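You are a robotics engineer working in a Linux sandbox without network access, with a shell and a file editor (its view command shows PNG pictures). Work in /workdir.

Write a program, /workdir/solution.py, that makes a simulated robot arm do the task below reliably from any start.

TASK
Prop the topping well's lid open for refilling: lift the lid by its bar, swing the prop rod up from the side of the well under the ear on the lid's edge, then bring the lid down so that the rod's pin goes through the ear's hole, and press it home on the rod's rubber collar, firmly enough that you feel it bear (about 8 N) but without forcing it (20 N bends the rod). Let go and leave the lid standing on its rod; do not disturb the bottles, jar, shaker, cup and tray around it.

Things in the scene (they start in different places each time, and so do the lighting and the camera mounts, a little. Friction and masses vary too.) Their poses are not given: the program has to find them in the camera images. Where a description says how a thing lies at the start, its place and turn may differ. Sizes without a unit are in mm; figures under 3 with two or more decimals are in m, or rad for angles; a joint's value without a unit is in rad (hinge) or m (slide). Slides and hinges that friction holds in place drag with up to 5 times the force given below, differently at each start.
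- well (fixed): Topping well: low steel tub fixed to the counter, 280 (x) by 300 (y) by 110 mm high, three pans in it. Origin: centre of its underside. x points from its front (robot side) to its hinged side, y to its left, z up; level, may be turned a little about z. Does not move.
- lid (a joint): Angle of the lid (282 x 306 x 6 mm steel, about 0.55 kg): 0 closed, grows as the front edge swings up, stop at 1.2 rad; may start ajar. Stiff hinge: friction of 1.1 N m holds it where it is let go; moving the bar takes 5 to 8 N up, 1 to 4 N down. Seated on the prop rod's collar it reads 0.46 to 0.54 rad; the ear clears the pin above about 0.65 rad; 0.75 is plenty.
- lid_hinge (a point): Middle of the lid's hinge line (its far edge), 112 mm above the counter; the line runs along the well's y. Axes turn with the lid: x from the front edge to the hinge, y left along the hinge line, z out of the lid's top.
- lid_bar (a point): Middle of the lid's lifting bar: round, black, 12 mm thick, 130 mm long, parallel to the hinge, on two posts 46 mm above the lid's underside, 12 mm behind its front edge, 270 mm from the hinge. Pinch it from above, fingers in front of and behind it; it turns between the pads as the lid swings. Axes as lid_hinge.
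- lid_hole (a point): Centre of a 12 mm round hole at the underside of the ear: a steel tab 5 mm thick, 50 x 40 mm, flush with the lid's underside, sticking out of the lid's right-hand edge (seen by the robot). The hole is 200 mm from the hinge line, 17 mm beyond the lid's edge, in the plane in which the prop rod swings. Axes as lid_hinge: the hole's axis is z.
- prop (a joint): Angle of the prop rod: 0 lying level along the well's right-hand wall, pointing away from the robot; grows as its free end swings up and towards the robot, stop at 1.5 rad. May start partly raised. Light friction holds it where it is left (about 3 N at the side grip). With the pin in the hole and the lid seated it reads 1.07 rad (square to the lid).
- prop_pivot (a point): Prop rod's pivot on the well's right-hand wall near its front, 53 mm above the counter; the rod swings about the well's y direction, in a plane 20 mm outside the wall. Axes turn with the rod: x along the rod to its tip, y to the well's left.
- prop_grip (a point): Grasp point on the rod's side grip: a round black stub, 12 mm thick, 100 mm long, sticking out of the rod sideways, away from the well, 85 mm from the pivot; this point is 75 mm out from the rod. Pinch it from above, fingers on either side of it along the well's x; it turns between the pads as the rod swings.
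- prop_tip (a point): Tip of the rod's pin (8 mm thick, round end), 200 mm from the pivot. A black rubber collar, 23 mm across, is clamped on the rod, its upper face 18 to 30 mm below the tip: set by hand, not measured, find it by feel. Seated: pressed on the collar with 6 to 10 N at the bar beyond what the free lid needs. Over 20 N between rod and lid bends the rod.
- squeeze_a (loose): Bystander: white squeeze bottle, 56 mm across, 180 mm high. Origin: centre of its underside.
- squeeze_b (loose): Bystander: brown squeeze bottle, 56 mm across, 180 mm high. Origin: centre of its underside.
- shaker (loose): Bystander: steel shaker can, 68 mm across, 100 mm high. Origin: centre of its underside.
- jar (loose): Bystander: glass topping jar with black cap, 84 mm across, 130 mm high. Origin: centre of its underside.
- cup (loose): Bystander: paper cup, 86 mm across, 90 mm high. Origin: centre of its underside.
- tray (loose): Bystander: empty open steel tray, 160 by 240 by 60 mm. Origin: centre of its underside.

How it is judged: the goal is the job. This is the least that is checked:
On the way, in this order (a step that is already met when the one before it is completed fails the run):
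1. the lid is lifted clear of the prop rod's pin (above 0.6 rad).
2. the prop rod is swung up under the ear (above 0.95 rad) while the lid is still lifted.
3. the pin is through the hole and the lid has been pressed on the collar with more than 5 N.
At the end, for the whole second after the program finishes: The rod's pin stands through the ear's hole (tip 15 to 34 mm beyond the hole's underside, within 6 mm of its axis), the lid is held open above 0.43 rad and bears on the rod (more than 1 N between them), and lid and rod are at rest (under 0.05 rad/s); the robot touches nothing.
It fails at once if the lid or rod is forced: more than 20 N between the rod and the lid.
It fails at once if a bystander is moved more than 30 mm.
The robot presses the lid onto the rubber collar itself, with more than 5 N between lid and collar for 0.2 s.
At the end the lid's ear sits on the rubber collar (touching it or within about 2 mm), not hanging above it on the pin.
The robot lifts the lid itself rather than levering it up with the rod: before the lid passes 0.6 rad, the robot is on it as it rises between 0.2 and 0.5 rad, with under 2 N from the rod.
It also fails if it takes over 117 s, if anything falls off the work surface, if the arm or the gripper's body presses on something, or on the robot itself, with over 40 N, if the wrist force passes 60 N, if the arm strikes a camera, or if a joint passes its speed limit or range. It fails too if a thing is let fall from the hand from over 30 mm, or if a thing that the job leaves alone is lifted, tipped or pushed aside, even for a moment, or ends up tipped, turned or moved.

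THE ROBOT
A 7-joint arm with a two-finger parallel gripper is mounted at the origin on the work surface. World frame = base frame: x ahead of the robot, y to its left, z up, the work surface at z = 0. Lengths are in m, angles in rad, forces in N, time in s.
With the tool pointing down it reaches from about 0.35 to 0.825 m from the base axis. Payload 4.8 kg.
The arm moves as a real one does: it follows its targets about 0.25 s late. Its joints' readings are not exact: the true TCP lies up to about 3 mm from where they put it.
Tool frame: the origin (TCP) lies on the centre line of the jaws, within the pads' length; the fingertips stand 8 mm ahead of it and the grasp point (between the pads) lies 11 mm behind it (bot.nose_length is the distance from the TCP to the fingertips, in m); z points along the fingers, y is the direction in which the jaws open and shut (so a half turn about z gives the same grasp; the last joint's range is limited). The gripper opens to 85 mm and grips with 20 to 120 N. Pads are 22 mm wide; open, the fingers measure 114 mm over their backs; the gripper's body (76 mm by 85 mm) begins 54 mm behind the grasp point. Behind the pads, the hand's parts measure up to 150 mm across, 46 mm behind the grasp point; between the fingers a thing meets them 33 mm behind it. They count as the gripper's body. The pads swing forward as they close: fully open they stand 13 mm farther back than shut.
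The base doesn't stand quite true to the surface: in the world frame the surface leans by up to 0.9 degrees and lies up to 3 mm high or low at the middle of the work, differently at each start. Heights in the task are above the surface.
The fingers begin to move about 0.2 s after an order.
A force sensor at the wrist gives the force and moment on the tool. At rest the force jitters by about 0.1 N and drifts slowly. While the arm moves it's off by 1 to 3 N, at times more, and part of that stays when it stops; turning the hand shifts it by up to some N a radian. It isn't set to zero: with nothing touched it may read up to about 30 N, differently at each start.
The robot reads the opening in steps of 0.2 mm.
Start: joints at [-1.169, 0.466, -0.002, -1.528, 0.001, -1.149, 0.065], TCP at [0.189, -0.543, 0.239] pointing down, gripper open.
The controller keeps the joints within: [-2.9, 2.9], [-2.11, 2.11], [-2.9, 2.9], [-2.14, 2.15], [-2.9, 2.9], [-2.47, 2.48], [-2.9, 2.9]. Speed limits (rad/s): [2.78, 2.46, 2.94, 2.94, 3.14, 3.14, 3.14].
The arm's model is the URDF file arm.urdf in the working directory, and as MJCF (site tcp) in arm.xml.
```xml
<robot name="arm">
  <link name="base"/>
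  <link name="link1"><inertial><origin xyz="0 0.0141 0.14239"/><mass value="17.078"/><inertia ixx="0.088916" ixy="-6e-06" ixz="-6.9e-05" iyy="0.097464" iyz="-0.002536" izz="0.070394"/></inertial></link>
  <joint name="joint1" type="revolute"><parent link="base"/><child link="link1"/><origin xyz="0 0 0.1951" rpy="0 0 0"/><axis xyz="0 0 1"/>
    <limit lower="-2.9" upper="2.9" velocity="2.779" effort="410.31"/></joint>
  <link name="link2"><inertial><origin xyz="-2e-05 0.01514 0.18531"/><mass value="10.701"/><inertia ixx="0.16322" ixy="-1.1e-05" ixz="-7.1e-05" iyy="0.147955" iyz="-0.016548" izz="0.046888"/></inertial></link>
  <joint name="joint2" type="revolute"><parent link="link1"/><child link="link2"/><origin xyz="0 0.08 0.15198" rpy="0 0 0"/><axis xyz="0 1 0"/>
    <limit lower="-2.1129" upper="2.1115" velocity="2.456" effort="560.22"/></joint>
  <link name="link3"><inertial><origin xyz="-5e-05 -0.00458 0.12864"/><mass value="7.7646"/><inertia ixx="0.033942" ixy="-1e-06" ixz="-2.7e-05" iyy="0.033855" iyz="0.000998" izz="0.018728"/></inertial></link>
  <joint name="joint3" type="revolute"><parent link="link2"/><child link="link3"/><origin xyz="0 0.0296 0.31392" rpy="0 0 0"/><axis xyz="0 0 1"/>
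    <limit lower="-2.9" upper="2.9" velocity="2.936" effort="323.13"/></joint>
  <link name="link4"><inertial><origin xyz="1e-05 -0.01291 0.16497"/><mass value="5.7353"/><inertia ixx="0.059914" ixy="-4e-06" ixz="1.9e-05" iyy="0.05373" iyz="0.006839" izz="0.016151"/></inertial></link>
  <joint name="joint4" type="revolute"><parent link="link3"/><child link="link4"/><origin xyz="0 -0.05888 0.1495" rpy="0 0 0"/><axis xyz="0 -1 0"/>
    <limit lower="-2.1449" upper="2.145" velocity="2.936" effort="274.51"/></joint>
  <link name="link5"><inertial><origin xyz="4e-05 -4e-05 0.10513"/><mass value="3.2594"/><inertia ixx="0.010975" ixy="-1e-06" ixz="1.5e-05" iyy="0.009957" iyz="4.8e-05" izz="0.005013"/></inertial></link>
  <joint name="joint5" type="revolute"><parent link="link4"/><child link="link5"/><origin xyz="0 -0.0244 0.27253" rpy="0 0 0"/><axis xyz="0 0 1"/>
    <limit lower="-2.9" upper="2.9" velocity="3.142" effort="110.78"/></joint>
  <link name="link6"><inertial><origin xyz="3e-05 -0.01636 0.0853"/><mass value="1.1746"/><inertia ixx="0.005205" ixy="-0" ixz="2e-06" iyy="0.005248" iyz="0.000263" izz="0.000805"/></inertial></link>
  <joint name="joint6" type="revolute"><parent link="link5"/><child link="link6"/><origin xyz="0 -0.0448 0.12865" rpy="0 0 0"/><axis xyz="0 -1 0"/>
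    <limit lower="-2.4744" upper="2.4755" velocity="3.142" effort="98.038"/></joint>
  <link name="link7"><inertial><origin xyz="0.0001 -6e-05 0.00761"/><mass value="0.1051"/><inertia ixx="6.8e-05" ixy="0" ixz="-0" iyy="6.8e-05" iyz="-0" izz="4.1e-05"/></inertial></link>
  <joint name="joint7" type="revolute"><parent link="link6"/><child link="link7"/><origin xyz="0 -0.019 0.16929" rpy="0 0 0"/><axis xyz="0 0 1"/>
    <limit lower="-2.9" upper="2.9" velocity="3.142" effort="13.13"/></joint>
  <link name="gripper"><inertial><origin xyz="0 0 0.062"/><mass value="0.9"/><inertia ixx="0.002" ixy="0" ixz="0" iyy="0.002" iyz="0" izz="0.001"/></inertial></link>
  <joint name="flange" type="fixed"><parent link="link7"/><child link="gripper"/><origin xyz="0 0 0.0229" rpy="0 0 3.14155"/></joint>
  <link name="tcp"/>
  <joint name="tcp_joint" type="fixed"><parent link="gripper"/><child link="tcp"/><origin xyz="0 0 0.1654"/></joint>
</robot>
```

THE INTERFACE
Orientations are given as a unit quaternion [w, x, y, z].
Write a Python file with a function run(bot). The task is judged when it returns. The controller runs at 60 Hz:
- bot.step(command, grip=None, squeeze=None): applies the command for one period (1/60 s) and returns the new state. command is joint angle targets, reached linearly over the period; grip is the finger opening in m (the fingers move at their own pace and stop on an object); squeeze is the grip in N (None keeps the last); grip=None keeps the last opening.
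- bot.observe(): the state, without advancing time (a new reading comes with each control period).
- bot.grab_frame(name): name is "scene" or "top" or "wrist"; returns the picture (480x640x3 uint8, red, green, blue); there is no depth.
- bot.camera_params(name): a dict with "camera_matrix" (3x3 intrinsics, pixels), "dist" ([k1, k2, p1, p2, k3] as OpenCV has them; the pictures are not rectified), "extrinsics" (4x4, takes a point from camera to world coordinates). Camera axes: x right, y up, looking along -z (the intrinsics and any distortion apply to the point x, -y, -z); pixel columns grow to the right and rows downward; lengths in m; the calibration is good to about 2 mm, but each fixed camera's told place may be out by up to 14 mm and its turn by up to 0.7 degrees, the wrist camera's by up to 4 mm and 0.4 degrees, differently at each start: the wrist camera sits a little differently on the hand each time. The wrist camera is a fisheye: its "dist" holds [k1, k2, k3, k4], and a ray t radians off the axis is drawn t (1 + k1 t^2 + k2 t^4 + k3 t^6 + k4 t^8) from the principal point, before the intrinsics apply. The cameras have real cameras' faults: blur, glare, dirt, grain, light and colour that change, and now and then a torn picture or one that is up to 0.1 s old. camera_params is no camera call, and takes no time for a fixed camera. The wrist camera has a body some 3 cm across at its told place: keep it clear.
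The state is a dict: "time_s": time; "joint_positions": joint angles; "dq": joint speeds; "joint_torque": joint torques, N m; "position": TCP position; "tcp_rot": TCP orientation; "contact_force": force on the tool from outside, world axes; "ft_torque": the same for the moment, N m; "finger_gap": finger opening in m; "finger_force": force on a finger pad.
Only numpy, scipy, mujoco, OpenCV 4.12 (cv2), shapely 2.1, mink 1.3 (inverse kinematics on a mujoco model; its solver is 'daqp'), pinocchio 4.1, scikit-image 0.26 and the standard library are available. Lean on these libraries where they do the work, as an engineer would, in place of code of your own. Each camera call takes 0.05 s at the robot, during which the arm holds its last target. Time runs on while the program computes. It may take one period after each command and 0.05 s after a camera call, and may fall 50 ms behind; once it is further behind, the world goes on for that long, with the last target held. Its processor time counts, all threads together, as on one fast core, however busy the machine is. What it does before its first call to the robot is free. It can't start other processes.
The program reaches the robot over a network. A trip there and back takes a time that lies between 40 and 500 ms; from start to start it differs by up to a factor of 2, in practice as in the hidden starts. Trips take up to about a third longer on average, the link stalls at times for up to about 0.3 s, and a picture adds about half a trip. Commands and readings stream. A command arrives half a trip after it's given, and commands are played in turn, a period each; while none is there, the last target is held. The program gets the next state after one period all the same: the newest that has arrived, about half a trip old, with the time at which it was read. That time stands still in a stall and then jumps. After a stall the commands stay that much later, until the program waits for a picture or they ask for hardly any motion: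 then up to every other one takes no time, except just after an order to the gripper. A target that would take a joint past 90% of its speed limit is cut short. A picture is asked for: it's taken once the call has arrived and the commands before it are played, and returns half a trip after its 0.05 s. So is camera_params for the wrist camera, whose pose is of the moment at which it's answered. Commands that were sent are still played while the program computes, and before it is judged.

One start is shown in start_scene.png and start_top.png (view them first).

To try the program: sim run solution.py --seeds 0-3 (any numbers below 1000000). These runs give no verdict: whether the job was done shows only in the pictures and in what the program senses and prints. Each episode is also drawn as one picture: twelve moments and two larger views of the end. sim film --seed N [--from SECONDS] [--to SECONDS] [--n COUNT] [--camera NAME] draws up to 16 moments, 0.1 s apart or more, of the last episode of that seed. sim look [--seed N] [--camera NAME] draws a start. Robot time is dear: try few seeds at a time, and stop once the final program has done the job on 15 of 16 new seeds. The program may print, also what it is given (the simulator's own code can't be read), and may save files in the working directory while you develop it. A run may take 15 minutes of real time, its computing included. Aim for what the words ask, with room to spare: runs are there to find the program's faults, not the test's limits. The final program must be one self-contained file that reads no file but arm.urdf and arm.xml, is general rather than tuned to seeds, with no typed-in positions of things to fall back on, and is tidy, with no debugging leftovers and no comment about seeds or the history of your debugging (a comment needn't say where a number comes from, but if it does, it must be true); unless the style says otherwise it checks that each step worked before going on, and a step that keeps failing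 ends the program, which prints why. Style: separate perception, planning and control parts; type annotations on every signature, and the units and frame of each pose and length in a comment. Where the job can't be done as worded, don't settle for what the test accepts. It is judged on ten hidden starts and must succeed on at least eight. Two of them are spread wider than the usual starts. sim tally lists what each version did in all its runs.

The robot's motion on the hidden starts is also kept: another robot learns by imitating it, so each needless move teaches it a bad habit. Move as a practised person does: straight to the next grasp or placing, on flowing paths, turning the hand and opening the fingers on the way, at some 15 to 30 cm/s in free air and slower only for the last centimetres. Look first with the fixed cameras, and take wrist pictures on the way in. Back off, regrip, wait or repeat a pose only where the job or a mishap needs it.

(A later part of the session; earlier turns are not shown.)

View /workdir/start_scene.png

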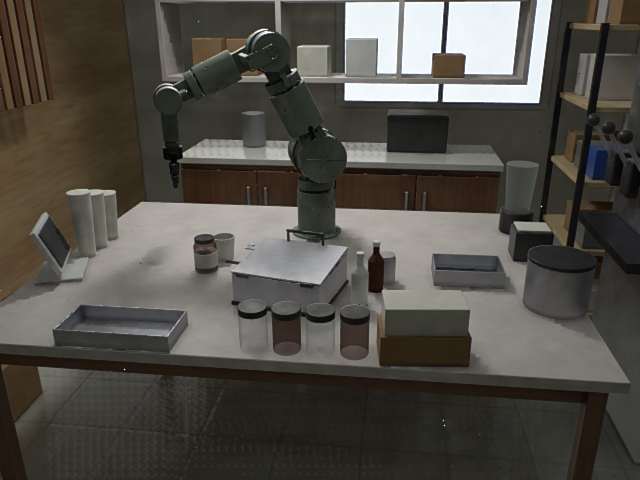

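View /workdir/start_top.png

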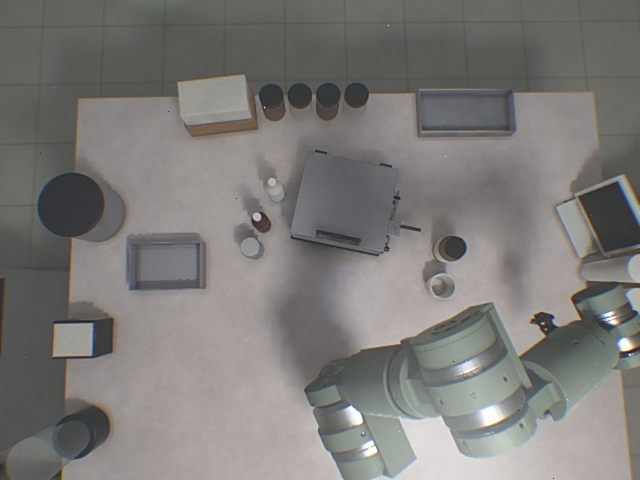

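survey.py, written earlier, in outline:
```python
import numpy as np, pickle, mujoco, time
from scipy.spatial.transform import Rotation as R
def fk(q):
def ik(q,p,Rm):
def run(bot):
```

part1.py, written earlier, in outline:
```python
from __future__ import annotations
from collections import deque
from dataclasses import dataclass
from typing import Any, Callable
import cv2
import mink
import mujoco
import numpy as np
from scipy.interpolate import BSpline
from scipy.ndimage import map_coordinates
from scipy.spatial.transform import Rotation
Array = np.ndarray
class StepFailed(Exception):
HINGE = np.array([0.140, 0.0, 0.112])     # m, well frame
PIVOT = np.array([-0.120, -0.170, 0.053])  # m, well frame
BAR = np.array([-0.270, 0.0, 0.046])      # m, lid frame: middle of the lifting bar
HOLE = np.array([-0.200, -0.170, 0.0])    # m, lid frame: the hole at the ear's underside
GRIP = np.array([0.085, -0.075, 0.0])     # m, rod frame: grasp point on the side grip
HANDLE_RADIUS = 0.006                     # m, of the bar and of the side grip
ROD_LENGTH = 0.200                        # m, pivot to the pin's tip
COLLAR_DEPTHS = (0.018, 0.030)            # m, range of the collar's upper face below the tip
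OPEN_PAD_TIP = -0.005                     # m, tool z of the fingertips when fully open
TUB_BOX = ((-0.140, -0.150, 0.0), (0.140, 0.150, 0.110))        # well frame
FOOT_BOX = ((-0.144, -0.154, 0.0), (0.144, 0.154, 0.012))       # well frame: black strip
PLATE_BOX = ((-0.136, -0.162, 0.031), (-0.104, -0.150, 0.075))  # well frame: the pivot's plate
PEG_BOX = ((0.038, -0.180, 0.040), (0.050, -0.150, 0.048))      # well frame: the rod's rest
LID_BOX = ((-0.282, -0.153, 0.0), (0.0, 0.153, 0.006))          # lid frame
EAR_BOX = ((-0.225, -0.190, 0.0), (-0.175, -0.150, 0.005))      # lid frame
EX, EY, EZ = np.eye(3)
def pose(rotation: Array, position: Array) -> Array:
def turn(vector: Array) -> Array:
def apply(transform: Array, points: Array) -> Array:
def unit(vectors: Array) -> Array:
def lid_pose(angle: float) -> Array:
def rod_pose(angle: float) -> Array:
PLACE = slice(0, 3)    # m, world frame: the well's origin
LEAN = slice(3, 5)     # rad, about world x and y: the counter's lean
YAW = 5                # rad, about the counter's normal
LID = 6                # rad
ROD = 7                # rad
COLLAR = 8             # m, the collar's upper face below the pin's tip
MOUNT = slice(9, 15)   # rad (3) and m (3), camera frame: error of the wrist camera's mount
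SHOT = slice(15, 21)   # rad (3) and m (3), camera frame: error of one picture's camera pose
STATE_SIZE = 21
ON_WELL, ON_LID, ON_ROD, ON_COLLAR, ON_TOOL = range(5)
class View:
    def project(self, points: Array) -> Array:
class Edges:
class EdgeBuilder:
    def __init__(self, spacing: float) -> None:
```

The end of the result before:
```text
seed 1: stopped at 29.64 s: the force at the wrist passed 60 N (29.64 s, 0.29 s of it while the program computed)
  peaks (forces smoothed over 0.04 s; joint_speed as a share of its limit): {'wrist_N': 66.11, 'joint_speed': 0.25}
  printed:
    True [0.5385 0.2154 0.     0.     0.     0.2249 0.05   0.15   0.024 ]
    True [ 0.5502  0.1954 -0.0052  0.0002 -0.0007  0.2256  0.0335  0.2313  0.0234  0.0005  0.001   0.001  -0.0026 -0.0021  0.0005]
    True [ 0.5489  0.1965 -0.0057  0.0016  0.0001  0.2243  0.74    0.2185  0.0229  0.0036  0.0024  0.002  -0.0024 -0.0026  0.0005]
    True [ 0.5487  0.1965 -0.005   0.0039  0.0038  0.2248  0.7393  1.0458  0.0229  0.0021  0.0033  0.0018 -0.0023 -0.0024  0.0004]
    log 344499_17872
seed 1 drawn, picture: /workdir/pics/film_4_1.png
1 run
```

View /workdir/pics/film_4_1.png

```bash
cd /workdir; cat > tl.py <<'E'
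import sys,pickle,glob,os,numpy as np
from survey import fk
import part1 as S
np.set_printoptions(precision=1,suppress=True,linewidth=200,floatmode='fixed')
f=sorted(glob.glob(f'd/r*{sys.argv[1]}*.pkl'),key=os.path.getmtime)[-1];d=pickle.load(open(f,'rb'))
W=S.well_pose(d['fits'][-1][2]);Wi=np.linalg.inv(W);f0=d['log'][0][2]['contact_force'];mk=dict(d['marks'])
st=int(sys.argv[2]);a=int(sys.argv[3]) if len(sys.argv)>3 else 0;b=int(sys.argv[4]) if len(sys.argv)>4 else 99999
for i,(q,g,s) in enumerate(d['log']):
    if i in mk: print('--',i,mk[i])
    if i%st==0 and a<=i<b:
        c=S.apply(Wi,fk(q)[0]);p=S.apply(Wi,s['position']);F=(np.mean([x[2]['contact_force'] for x in d['log'][max(0,i-2):i+1]],0)-f0)@W[:3,:3]
        print(i,f"{s['time_s']:.2f}",c*1e3,p*1e3,'F',F,f"gap {s['finger_gap']*1e3:.1f} {s['finger_force']:.0f}")
E
python tl.py 344499 10 200
```

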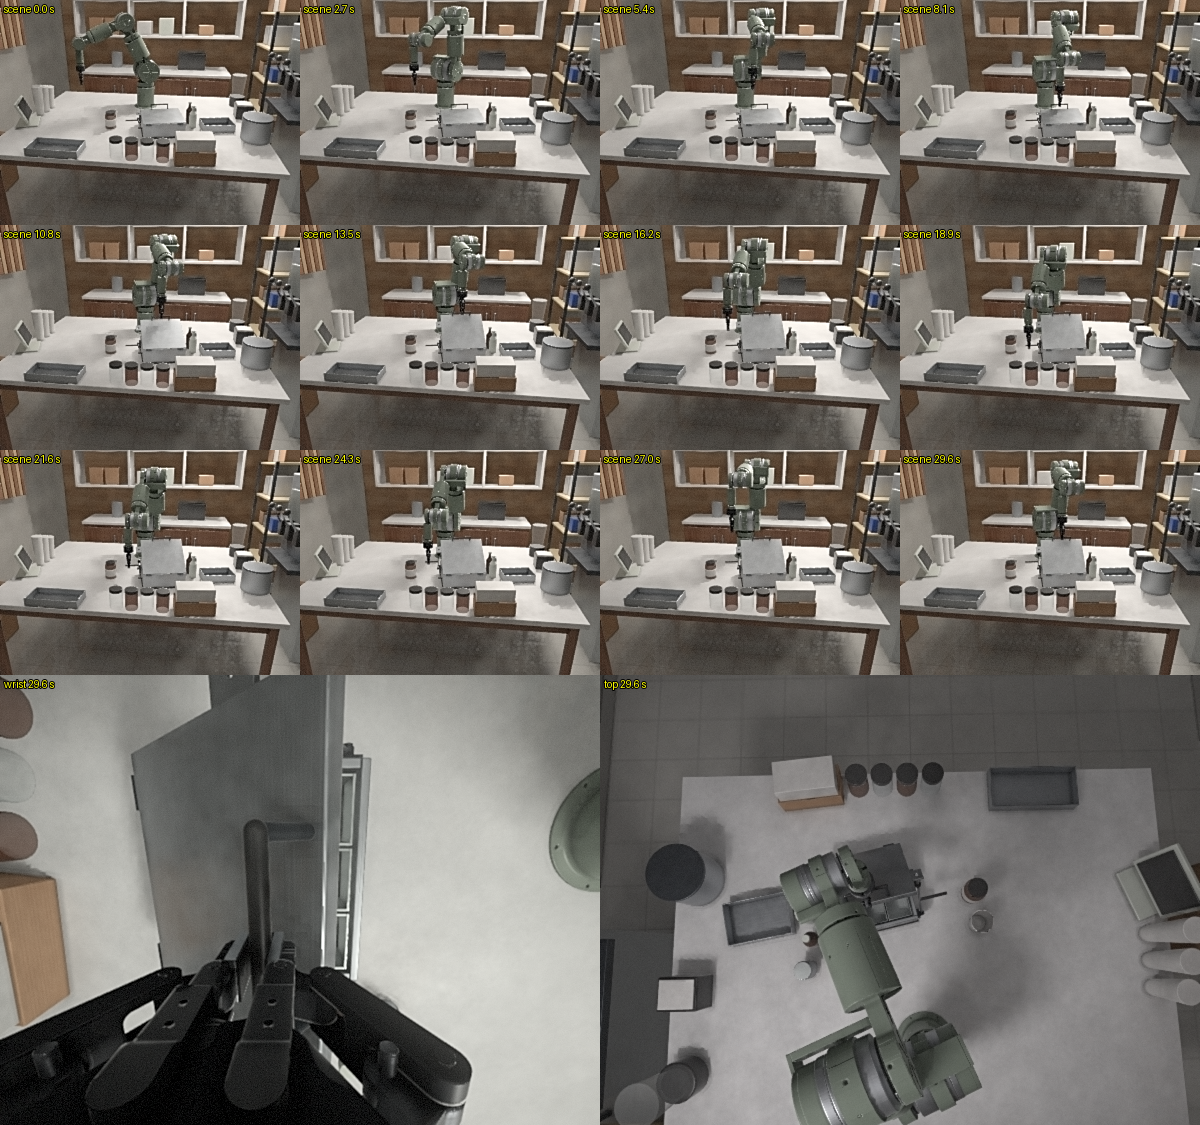

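```text
200 4.02 [-91.6 -82.9 325.1] [-97.8 -88.2 323.5] F [-0.1  0.5 -0.3] gap 85.4 0
210 4.67 [-91.7 -82.7 325.0] [-91.8 -82.9 325.0] F [-0.1 -0.4  0.1] gap 85.4 0
220 4.83 [-95.3 -74.5 317.1] [-91.7 -82.8 325.0] F [-0.2 -0.2  0.1] gap 85.4 0
230 4.98 [-106.4  -49.4  289.2] [-91.7 -82.7 325.0] F [-0.4 -0.5  0.2] gap 85.4 0
240 5.16 [-117.3  -24.4  251.6] [-91.5 -80.9 325.1] F [-0.2 -0.9  0.3] gap 72.0 0
250 5.33 [-124.8   -7.4  209.0] [-93.5 -68.1 312.3] F [-0.3 -1.1  1.1] gap 46.5 0
260 5.50 [-127.5   -1.1  170.6] [-104.8  -45.4  285.0] F [-0.4 -0.4  0.5] gap 44.0 0
270 5.65 [-127.7   -0.8  158.6] [-112.4  -24.9  255.0] F [0.5 0.7 0.1] gap 44.0 0
-- 275 pinch bar
280 5.80 [-127.7   -0.8  158.4] [-119.0   -9.9  218.3] F [ 0.3  0.6 -0.6] gap 44.0 0
290 5.98 [-127.7   -0.8  158.4] [-125.8   -2.3  178.7] F [-1.5 -0.0 -1.1] gap 44.0 0
300 6.15 [-127.7   -0.8  158.4] [-127.7   -0.9  163.0] F [ 0.1  0.2 -0.5] gap 44.0 0
310 6.32 [-127.7   -0.8  158.4] [-126.8   -0.6  160.8] F [-0.2 -0.2 -0.1] gap 44.0 0
320 6.49 [-127.7   -0.8  158.4] [-126.8   -0.7  160.1] F [-0.2 -0.1  0.1] gap 44.0 0
330 6.66 [-127.7   -0.8  158.4] [-126.9   -0.7  159.8] F [-0.1 -0.1  0.2] gap 44.0 0
340 6.81 [-127.7   -0.8  158.4] [-127.0   -0.7  159.6] F [-0.0 -0.1  0.0] gap 44.0 0
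350 7.00 [-127.7   -0.8  158.4] [-127.5   -0.8  158.5] F [-0.2  0.0  0.1] gap 44.0 0
360 7.17 [-127.7   -0.8  158.4] [-127.6   -0.9  158.3] F [-0.1 -0.3  0.3] gap 44.0 0
370 7.27 [-127.7   -0.8  158.4] [-127.7   -0.6  158.3] F [-0.1 -0.4  0.2] gap 44.0 0
380 7.50 [-127.7   -0.8  158.4] [-127.7   -0.4  158.2] F [-0.2 -0.3  0.3] gap 19.5 0
390 7.65 [-127.7   -0.8  158.4] [-127.8   -0.4  158.2] F [-5.2  0.2  1.6] gap 10.6 44
400 7.80 [-127.7   -0.8  158.4] [-127.8   -0.4  158.2] F [-5.3  0.1  1.9] gap 10.6 44
410 7.98 [-127.7   -0.8  158.4] [-127.8   -0.4  158.2] F [-5.2 -0.1  1.5] gap 10.6 44
420 8.15 [-127.7   -0.8  158.4] [-127.8   -0.4  158.2] F [-5.3  0.1  1.7] gap 10.6 44
430 8.33 [-127.7   -0.8  158.4] [-127.8   -0.4  158.2] F [-5.3  0.1  1.6] gap 10.6 44
-- 436 lift
440 8.48 [-127.7   -0.8  158.5] [-127.8   -0.4  158.2] F [-5.2  0.0  1.7] gap 10.6 44
450 8.67 [-126.8   -0.8  162.7] [-127.8   -0.4  158.2] F [-5.2  0.0  1.7] gap 10.6 44
460 8.81 [-124.1   -0.7  174.3] [-127.8   -0.4  158.2] F [-5.2  0.2  1.6] gap 10.6 44
470 9.00 [-120.4   -0.6  187.4] [-127.8   -0.4  158.2] F [-5.2  0.1  1.8] gap 10.6 44
480 9.17 [-116.0   -0.6  200.4] [-127.9   -0.5  159.9] F [ 27.0   2.7 -12.2] gap 10.6 43
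490 9.32 [-111.1   -0.5  213.1] [-125.8   -0.1  169.4] F [ 25.4 -14.5 -13.2] gap 10.6 43
500 9.49 [-105.6   -0.4  225.5] [-122.5    0.1  182.0] F [ 26.1 -27.9 -16.1] gap 10.6 43
510 9.67 [-99.4  -0.4 237.6] [-118.4    0.2  194.4] F [ 25.9 -29.5 -17.3] gap 10.6 43
520 9.81 [-92.7  -0.3 249.5] [-114.7    0.3  204.5] F [ 24.4 -28.7 -17.4] gap 10.6 43
530 9.98 [-85.5  -0.3 261.0] [-109.3    0.4  217.1] F [ 21.3 -26.3 -19.0] gap 10.6 43
540 10.17 [-77.7  -0.2 272.1] [-103.1    0.5  230.1] F [ 17.2 -23.6 -17.2] gap 10.6 43
550 10.33 [-69.4  -0.2 282.9] [-96.8   0.6 241.8] F [ 14.1 -23.6 -17.0] gap 10.6 42
560 10.48 [-60.6  -0.1 293.2] [-90.1   0.7 253.1] F [ 14.4 -24.1 -18.0] gap 10.6 42
570 10.62 [-51.4  -0.0 303.1] [-83.0   0.9 263.7] F [ 20.0 -25.0 -23.5] gap 10.6 42
580 10.82 [-41.6   0.0 312.5] [-72.7   1.1 277.5] F [ 19.9 -23.5 -26.4] gap 10.6 41
590 10.96 [-32.4   0.1 320.6] [-65.9   1.1 285.8] F [ 15.5 -22.9 -22.8] gap 10.6 41
600 11.17 [-28.5   0.1 323.9] [-55.0   1.1 297.9] F [ 10.2 -23.3 -20.3] gap 10.6 41
610 11.32 [-28.3   0.1 324.0] [-46.6   1.2 306.3] F [  5.6 -22.7 -17.0] gap 10.6 41
620 11.48 [-28.3   0.1 324.0] [-38.6   1.2 313.6] F [ -2.0 -23.8  -9.4] gap 10.6 42
630 11.65 [-28.3   0.1 324.0] [-34.5   1.2 317.1] F [ -5.5 -23.6  -5.5] gap 10.6 42
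640 11.82 [-28.3   0.1 324.0] [-33.0   1.2 318.5] F [ -0.2 -24.4 -11.4] gap 10.6 41
650 11.99 [-28.3   0.1 324.0] [-32.5   1.2 319.0] F [  1.9 -24.9 -13.9] gap 10.6 41
660 12.16 [-28.3   0.1 324.0] [-32.4   1.2 319.0] F [  1.7 -24.6 -13.9] gap 10.6 41
-- 667 release
670 12.32 [-28.3   0.1 324.0] [-32.4   1.2 319.0] F [  1.9 -24.6 -14.0] gap 10.6 41
680 12.49 [-28.3   0.1 324.0] [-32.4   1.2 319.1] F [  1.8 -24.7 -14.0] gap 10.6 41
690 12.67 [-28.3   0.1 324.0] [-32.4   1.2 319.1] F [  1.9 -24.6 -14.0] gap 10.6 41
700 12.81 [-28.3   0.1 324.0] [-31.4   1.7 319.9] F [-0.4 -0.1  0.2] gap 27.6 0
710 12.97 [-28.3   0.1 324.0] [-29.7   1.8 322.1] F [ 0.2 -0.1  0.5] gap 44.0 0
720 13.15 [-28.3   0.1 324.0] [-28.6   0.2 323.4] F [-0.1 -0.1  0.4] gap 44.0 0
730 13.32 [-28.3   0.1 324.0] [-28.4  -0.5 323.7] F [ 0.0 -0.0  0.1] gap 44.0 0
-- 740 go
740 13.50 [-28.3   0.1 324.0] [-28.3  -0.7 323.9] F [-0.1 -0.2  0.2] gap 44.0 0
750 13.67 [-28.4  -0.2 329.7] [-28.3  -0.4 323.9] F [ 0.1 -0.3  0.1] gap 44.0 0
760 13.79 [-30.5 -12.1 358.6] [-28.4  -0.1 323.9] F [-0.1  0.0  0.1] gap 44.0 0
770 13.98 [-36.9 -51.2 381.2] [-28.9  -0.2 324.9] F [-0.2  0.1 -0.1] gap 44.0 0
780 14.15 [-44.3 -96.4 389.1] [-30.2  -3.9 335.3] F [ 0.5  0.2 -0.5] gap 44.0 0
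790 14.32 [ -51.6 -142.3  389.6] [-31.2 -26.3 362.5] F [-0.0  0.8  0.9] gap 44.0 0
800 14.50 [ -57.4 -186.2  376.6] [-36.5 -61.8 383.0] F [-0.4  1.6 -0.4] gap 44.0 0
810 14.63 [ -59.6 -219.5  344.7] [-41.2 -90.9 389.3] F [0.3 0.7 0.0] gap 44.0 0
820 14.80 [ -58.3 -237.6  302.1] [ -45.9 -133.7  392.7] F [ 0.7 -0.4 -0.0] gap 44.0 0
830 14.98 [ -54.8 -245.0  256.3] [ -51.1 -180.7  385.5] F [-0.8 -1.0  1.2] gap 44.0 0
840 15.15 [ -50.9 -246.0  215.7] [ -53.4 -214.2  359.2] F [-0.8 -1.0  0.5] gap 44.0 0
850 15.33 [ -49.4 -245.5  201.2] [ -51.9 -236.4  314.3] F [-0.3 -0.1 -0.6] gap 44.0 0
860 15.50 [ -49.3 -245.5  200.8] [ -48.8 -245.6  269.6] F [ 0.4 -0.9  0.8] gap 44.0 0
870 15.67 [ -49.3 -245.5  200.8] [ -47.0 -247.9  232.0] F [-0.8 -0.0 -1.1] gap 44.0 0
880 15.82 [ -49.3 -245.5  200.8] [ -47.0 -248.0  213.1] F [ 0.3  0.0 -0.9] gap 44.0 0
890 16.42 [ -49.2 -245.5  200.4] [ -49.5 -246.9  201.3] F [-0.1 -0.3  0.1] gap 44.0 0
900 16.58 [ -47.1 -245.4  186.1] [ -49.3 -245.7  200.8] F [-0.3 -0.1  0.1] gap 44.0 0
910 16.69 [ -42.0 -245.1  146.0] [ -49.2 -245.4  200.8] F [-0.1 -0.3  0.4] gap 44.0 0
920 16.91 [ -38.3 -244.9  100.6] [ -47.4 -245.6  197.9] F [ 0.1 -0.4  0.6] gap 44.0 0
930 17.07 [ -37.1 -244.9   69.0] [ -43.1 -245.4  177.9] F [-0.5 -0.3  0.5] gap 44.0 0
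940 17.22 [ -37.1 -244.9   63.4] [ -40.6 -245.0  145.7] F [-0.0  0.4 -1.0] gap 44.0 0
-- 942 pinch grip
950 17.42 [ -37.1 -244.9   63.4] [ -39.1 -244.5   97.0] F [-0.5 -0.9 -1.4] gap 44.0 0
960 17.58 [ -37.1 -244.9   63.4] [ -40.5 -243.6   70.0] F [ 0.4  0.1 -0.9] gap 44.0 0
970 17.74 [ -37.1 -244.9   63.4] [ -38.3 -244.2   64.8] F [ 0.2  0.4 -0.0] gap 44.0 0
980 17.88 [ -37.1 -244.9   63.4] [ -36.8 -244.5   64.7] F [ 0.2 -0.2  0.4] gap 44.0 0
990 18.08 [ -37.1 -244.9   63.4] [ -36.5 -244.6   64.5] F [-0.1 -0.1  0.3] gap 44.0 0
1000 18.20 [ -37.1 -244.9   63.4] [ -36.4 -244.6   64.5] F [-0.1 -0.2  0.3] gap 44.0 0
1010 18.41 [ -37.1 -244.9   63.4] [ -36.4 -244.6   64.4] F [-0.1 -0.3  0.2] gap 44.0 0
1020 18.57 [ -37.1 -244.9   63.4] [ -36.4 -244.6   64.4] F [-0.2 -0.1  0.4] gap 44.0 0
1030 18.74 [ -37.1 -244.9   63.4] [ -36.4 -244.6   64.4] F [-0.3 -0.2  0.2] gap 44.0 0
1040 18.88 [ -37.1 -244.9   63.4] [ -36.6 -244.5   63.9] F [-0.1 -0.4  0.5] gap 44.0 0
1050 19.08 [ -37.1 -244.9   63.4] [ -37.0 -244.4   63.1] F [-0.2 -0.4  0.1] gap 30.8 0
1060 19.24 [ -37.1 -244.9   63.4] [ -36.8 -244.5   63.1] F [2.4 0.8 2.2] gap 11.1 31
1070 19.42 [ -37.1 -244.9   63.4] [ -36.8 -244.5   63.1] F [1.0 1.7 4.0] gap 11.1 31
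1080 19.57 [ -37.1 -244.9   63.4] [ -36.8 -244.5   63.1] F [1.1 1.6 4.1] gap 11.1 31
1090 19.74 [ -37.1 -244.9   63.4] [ -36.8 -244.5   63.1] F [0.9 1.7 4.0] gap 11.1 31
1100 19.88 [ -37.1 -244.9   63.4] [ -36.8 -244.5   63.1] F [1.2 1.8 4.0] gap 11.1 31
1110 20.08 [ -37.1 -244.9   63.4] [ -36.8 -244.5   63.1] F [0.9 1.7 4.1] gap 11.1 31
-- 1111 swing
1120 20.25 [ -37.3 -244.9   64.2] [ -36.8 -244.5   63.1] F [1.1 1.7 4.0] gap 11.1 31
1130 20.40 [ -38.6 -244.9   69.6] [ -36.8 -244.5   63.1] F [1.1 1.6 4.2] gap 11.1 31
1140 20.58 [ -41.3 -244.9   77.8] [ -36.8 -244.5   63.1] F [0.9 1.7 4.0] gap 11.1 31
1150 20.72 [ -44.8 -244.9   85.9] [ -36.8 -244.5   63.1] F [1.0 1.6 3.7] gap 11.1 31
1160 20.89 [ -49.0 -244.8   93.6] [ -37.7 -244.3   66.5] F [ 13.6  -9.6 -12.8] gap 11.1 30
1170 21.08 [ -53.9 -244.8  100.9] [ -40.6 -244.1   76.1] F [ 10.4 -13.0 -13.6] gap 11.1 29
1180 21.24 [ -59.5 -244.8  107.7] [ -43.9 -244.0   84.0] F [  7.7 -18.9 -14.3] gap 11.1 28
1190 21.39 [ -65.5 -244.8  113.9] [ -47.6 -243.9   91.0] F [  8.1 -22.3 -14.1] gap 11.1 28
1200 21.57 [ -72.1 -244.7  119.4] [ -52.2 -243.9   98.2] F [  7.0 -21.1 -13.9] gap 11.1 28
1210 21.74 [ -77.7 -244.7  123.4] [ -57.2 -243.9  104.5] F [  9.0 -20.2 -12.0] gap 11.1 27
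1220 21.92 [ -79.2 -244.7  124.4] [ -63.3 -243.9  111.0] F [  9.2 -19.9 -12.3] gap 11.1 27
1230 22.03 [ -79.2 -244.7  124.4] [ -67.7 -243.9  115.0] F [  9.3 -19.3 -13.4] gap 11.1 27
1240 22.23 [ -79.2 -244.7  124.4] [ -74.0 -243.8  120.0] F [  7.5 -20.1 -15.9] gap 11.1 26
1250 22.40 [ -79.2 -244.7  124.4] [ -76.3 -243.8  121.6] F [  7.9 -19.8 -15.3] gap 11.1 26
1260 22.57 [ -79.2 -244.7  124.4] [ -76.7 -243.8  121.8] F [  9.9 -19.5 -12.3] gap 11.1 26
1270 22.73 [ -79.2 -244.7  124.4] [ -76.7 -243.8  121.8] F [ 10.3 -19.8 -11.9] gap 11.1 26
1280 22.92 [ -79.2 -244.7  124.4] [ -76.8 -243.8  121.9] F [ 10.4 -19.6 -11.9] gap 11.1 26
-- 1284 release
1290 23.43 [ -79.2 -244.7  124.4] [ -76.8 -243.8  121.9] F [ 10.3 -19.7 -11.8] gap 11.1 26
1300 23.62 [ -79.2 -244.7  124.4] [ -76.8 -243.8  121.9] F [ 10.3 -19.7 -11.8] gap 11.1 26
1310 23.78 [ -79.2 -244.7  124.4] [ -77.4 -243.4  121.8] F [  7.0 -12.8  -8.0] gap 14.6 0
1320 23.95 [ -79.2 -244.7  124.4] [ -79.5 -243.0  121.8] F [0.1 0.1 0.2] gap 39.4 0
1330 24.11 [ -79.2 -244.7  124.4] [ -79.7 -244.3  123.5] F [-0.1 -0.1 -0.0] gap 44.0 0
1340 24.27 [ -79.2 -244.7  124.4] [ -79.8 -245.4  124.5] F [-0.1 -0.3  0.3] gap 44.0 0
1350 24.40 [ -79.2 -244.7  124.4] [ -80.0 -245.6  124.5] F [ 0.0 -0.1 -0.0] gap 44.0 0
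-- 1357 go
1360 24.62 [ -79.2 -244.7  124.6] [ -79.8 -245.2  124.4] F [-0.2 -0.1 -0.0] gap 44.0 0
1370 24.77 [ -79.3 -244.7  136.5] [ -79.7 -244.9  124.4] F [ 0.1 -0.1  0.1] gap 44.0 0
1380 24.95 [ -79.3 -244.1  175.3] [ -79.8 -244.9  124.4] F [-0.0 -0.0  0.1] gap 44.0 0
1390 25.12 [ -79.3 -242.5  221.6] [ -82.9 -244.0  126.4] F [ 0.3 -0.5 -0.1] gap 44.0 0
1400 25.27 [ -79.0 -239.4  267.8] [ -87.7 -242.6  143.0] F [-0.2 -0.4 -0.6] gap 44.0 0
1410 25.45 [ -78.4 -233.7  313.7] [ -84.5 -243.3  183.8] F [-0.4 -0.3  0.4] gap 44.0 0
1420 25.58 [ -77.2 -223.2  354.5] [ -84.2 -243.2  218.0] F [-0.1 -0.4 -0.1] gap 44.0 0
1430 25.77 [ -76.1 -214.5  369.2] [ -83.9 -241.3  269.1] F [-0.5  0.0 -0.9] gap 44.0 0
1440 25.94 [ -76.0 -214.0  369.8] [ -82.6 -235.1  313.8] F [ 0.4 -0.5  0.7] gap 44.0 0
1450 26.07 [ -76.0 -214.0  369.8] [ -80.5 -227.7  343.5] F [ 1.4 -0.6  1.2] gap 44.0 0
1460 26.22 [ -76.0 -214.0  369.8] [ -79.3 -220.9  360.9] F [ 0.3 -0.2  0.6] gap 44.0 0
1470 26.80 [ -76.0 -213.8  369.8] [ -76.4 -214.3  369.9] F [-0.3 -0.3  0.3] gap 44.0 0
1480 26.95 [ -73.4 -202.2  371.9] [ -76.1 -214.0  370.0] F [-0.2 -0.2  0.4] gap 44.0 0
1490 27.10 [ -65.0 -164.3  377.7] [ -75.9 -213.8  370.1] F [-0.2 -0.3 -0.1] gap 44.0 0
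1500 27.29 [ -54.9 -118.9  381.8] [ -75.8 -212.9  370.2] F [-0.2 -0.5  0.0] gap 44.0 0
1510 27.46 [-44.8 -73.3 380.7] [ -73.4 -201.9  371.3] F [-0.7 -0.8 -0.1] gap 44.0 0
1520 27.63 [-35.0 -29.4 368.8] [ -65.5 -169.3  375.5] F [ 0.4 -0.6  0.1] gap 44.0 0
1530 27.82 [-29.1  -2.5 337.9] [ -54.8 -123.5  381.8] F [-1.5 -0.7  0.8] gap 44.0 0
1540 27.96 [-28.5  -0.0 320.7] [-46.2 -85.8 382.1] F [-0.4 -0.6  1.3] gap 44.0 0
-- 1547 pinch bar
1550 28.14 [-28.5  -0.0 319.9] [-37.2 -39.3 370.3] F [0.5 0.4 1.1] gap 44.0 0
1560 28.31 [-28.5  -0.0 319.9] [-26.9 -10.6 348.6] F [ 0.4 -0.2  0.4] gap 44.0 0
1570 28.44 [-28.5   0.0 319.9] [-29.5  -4.1 329.0] F [-0.3 -0.5 -1.3] gap 44.0 0
1580 28.65 [-28.5  -0.0 319.9] [-28.4  -1.7 322.3] F [-0.3 -0.4  0.2] gap 44.0 0
1590 28.81 [-28.5   0.0 319.9] [-28.1  -0.7 321.4] F [ 0.1 -0.3  0.3] gap 44.0 0
1600 28.95 [-28.5   0.0 319.9] [-28.4  -0.1 320.9] F [-0.0 -0.2  0.2] gap 44.0 0
1610 29.14 [-28.5  -0.0 319.9] [-28.4   0.2 320.7] F [ 0.0 -0.1  0.1] gap 44.0 0
1620 29.31 [-28.5   0.0 319.9] [-28.4   0.3 320.6] F [-0.1 -0.2  0.2] gap 44.0 0
1630 29.48 [-28.5   0.0 319.9] [-28.5   0.4 320.4] F [ 0.1 -0.1  0.0] gap 35.7 0
```

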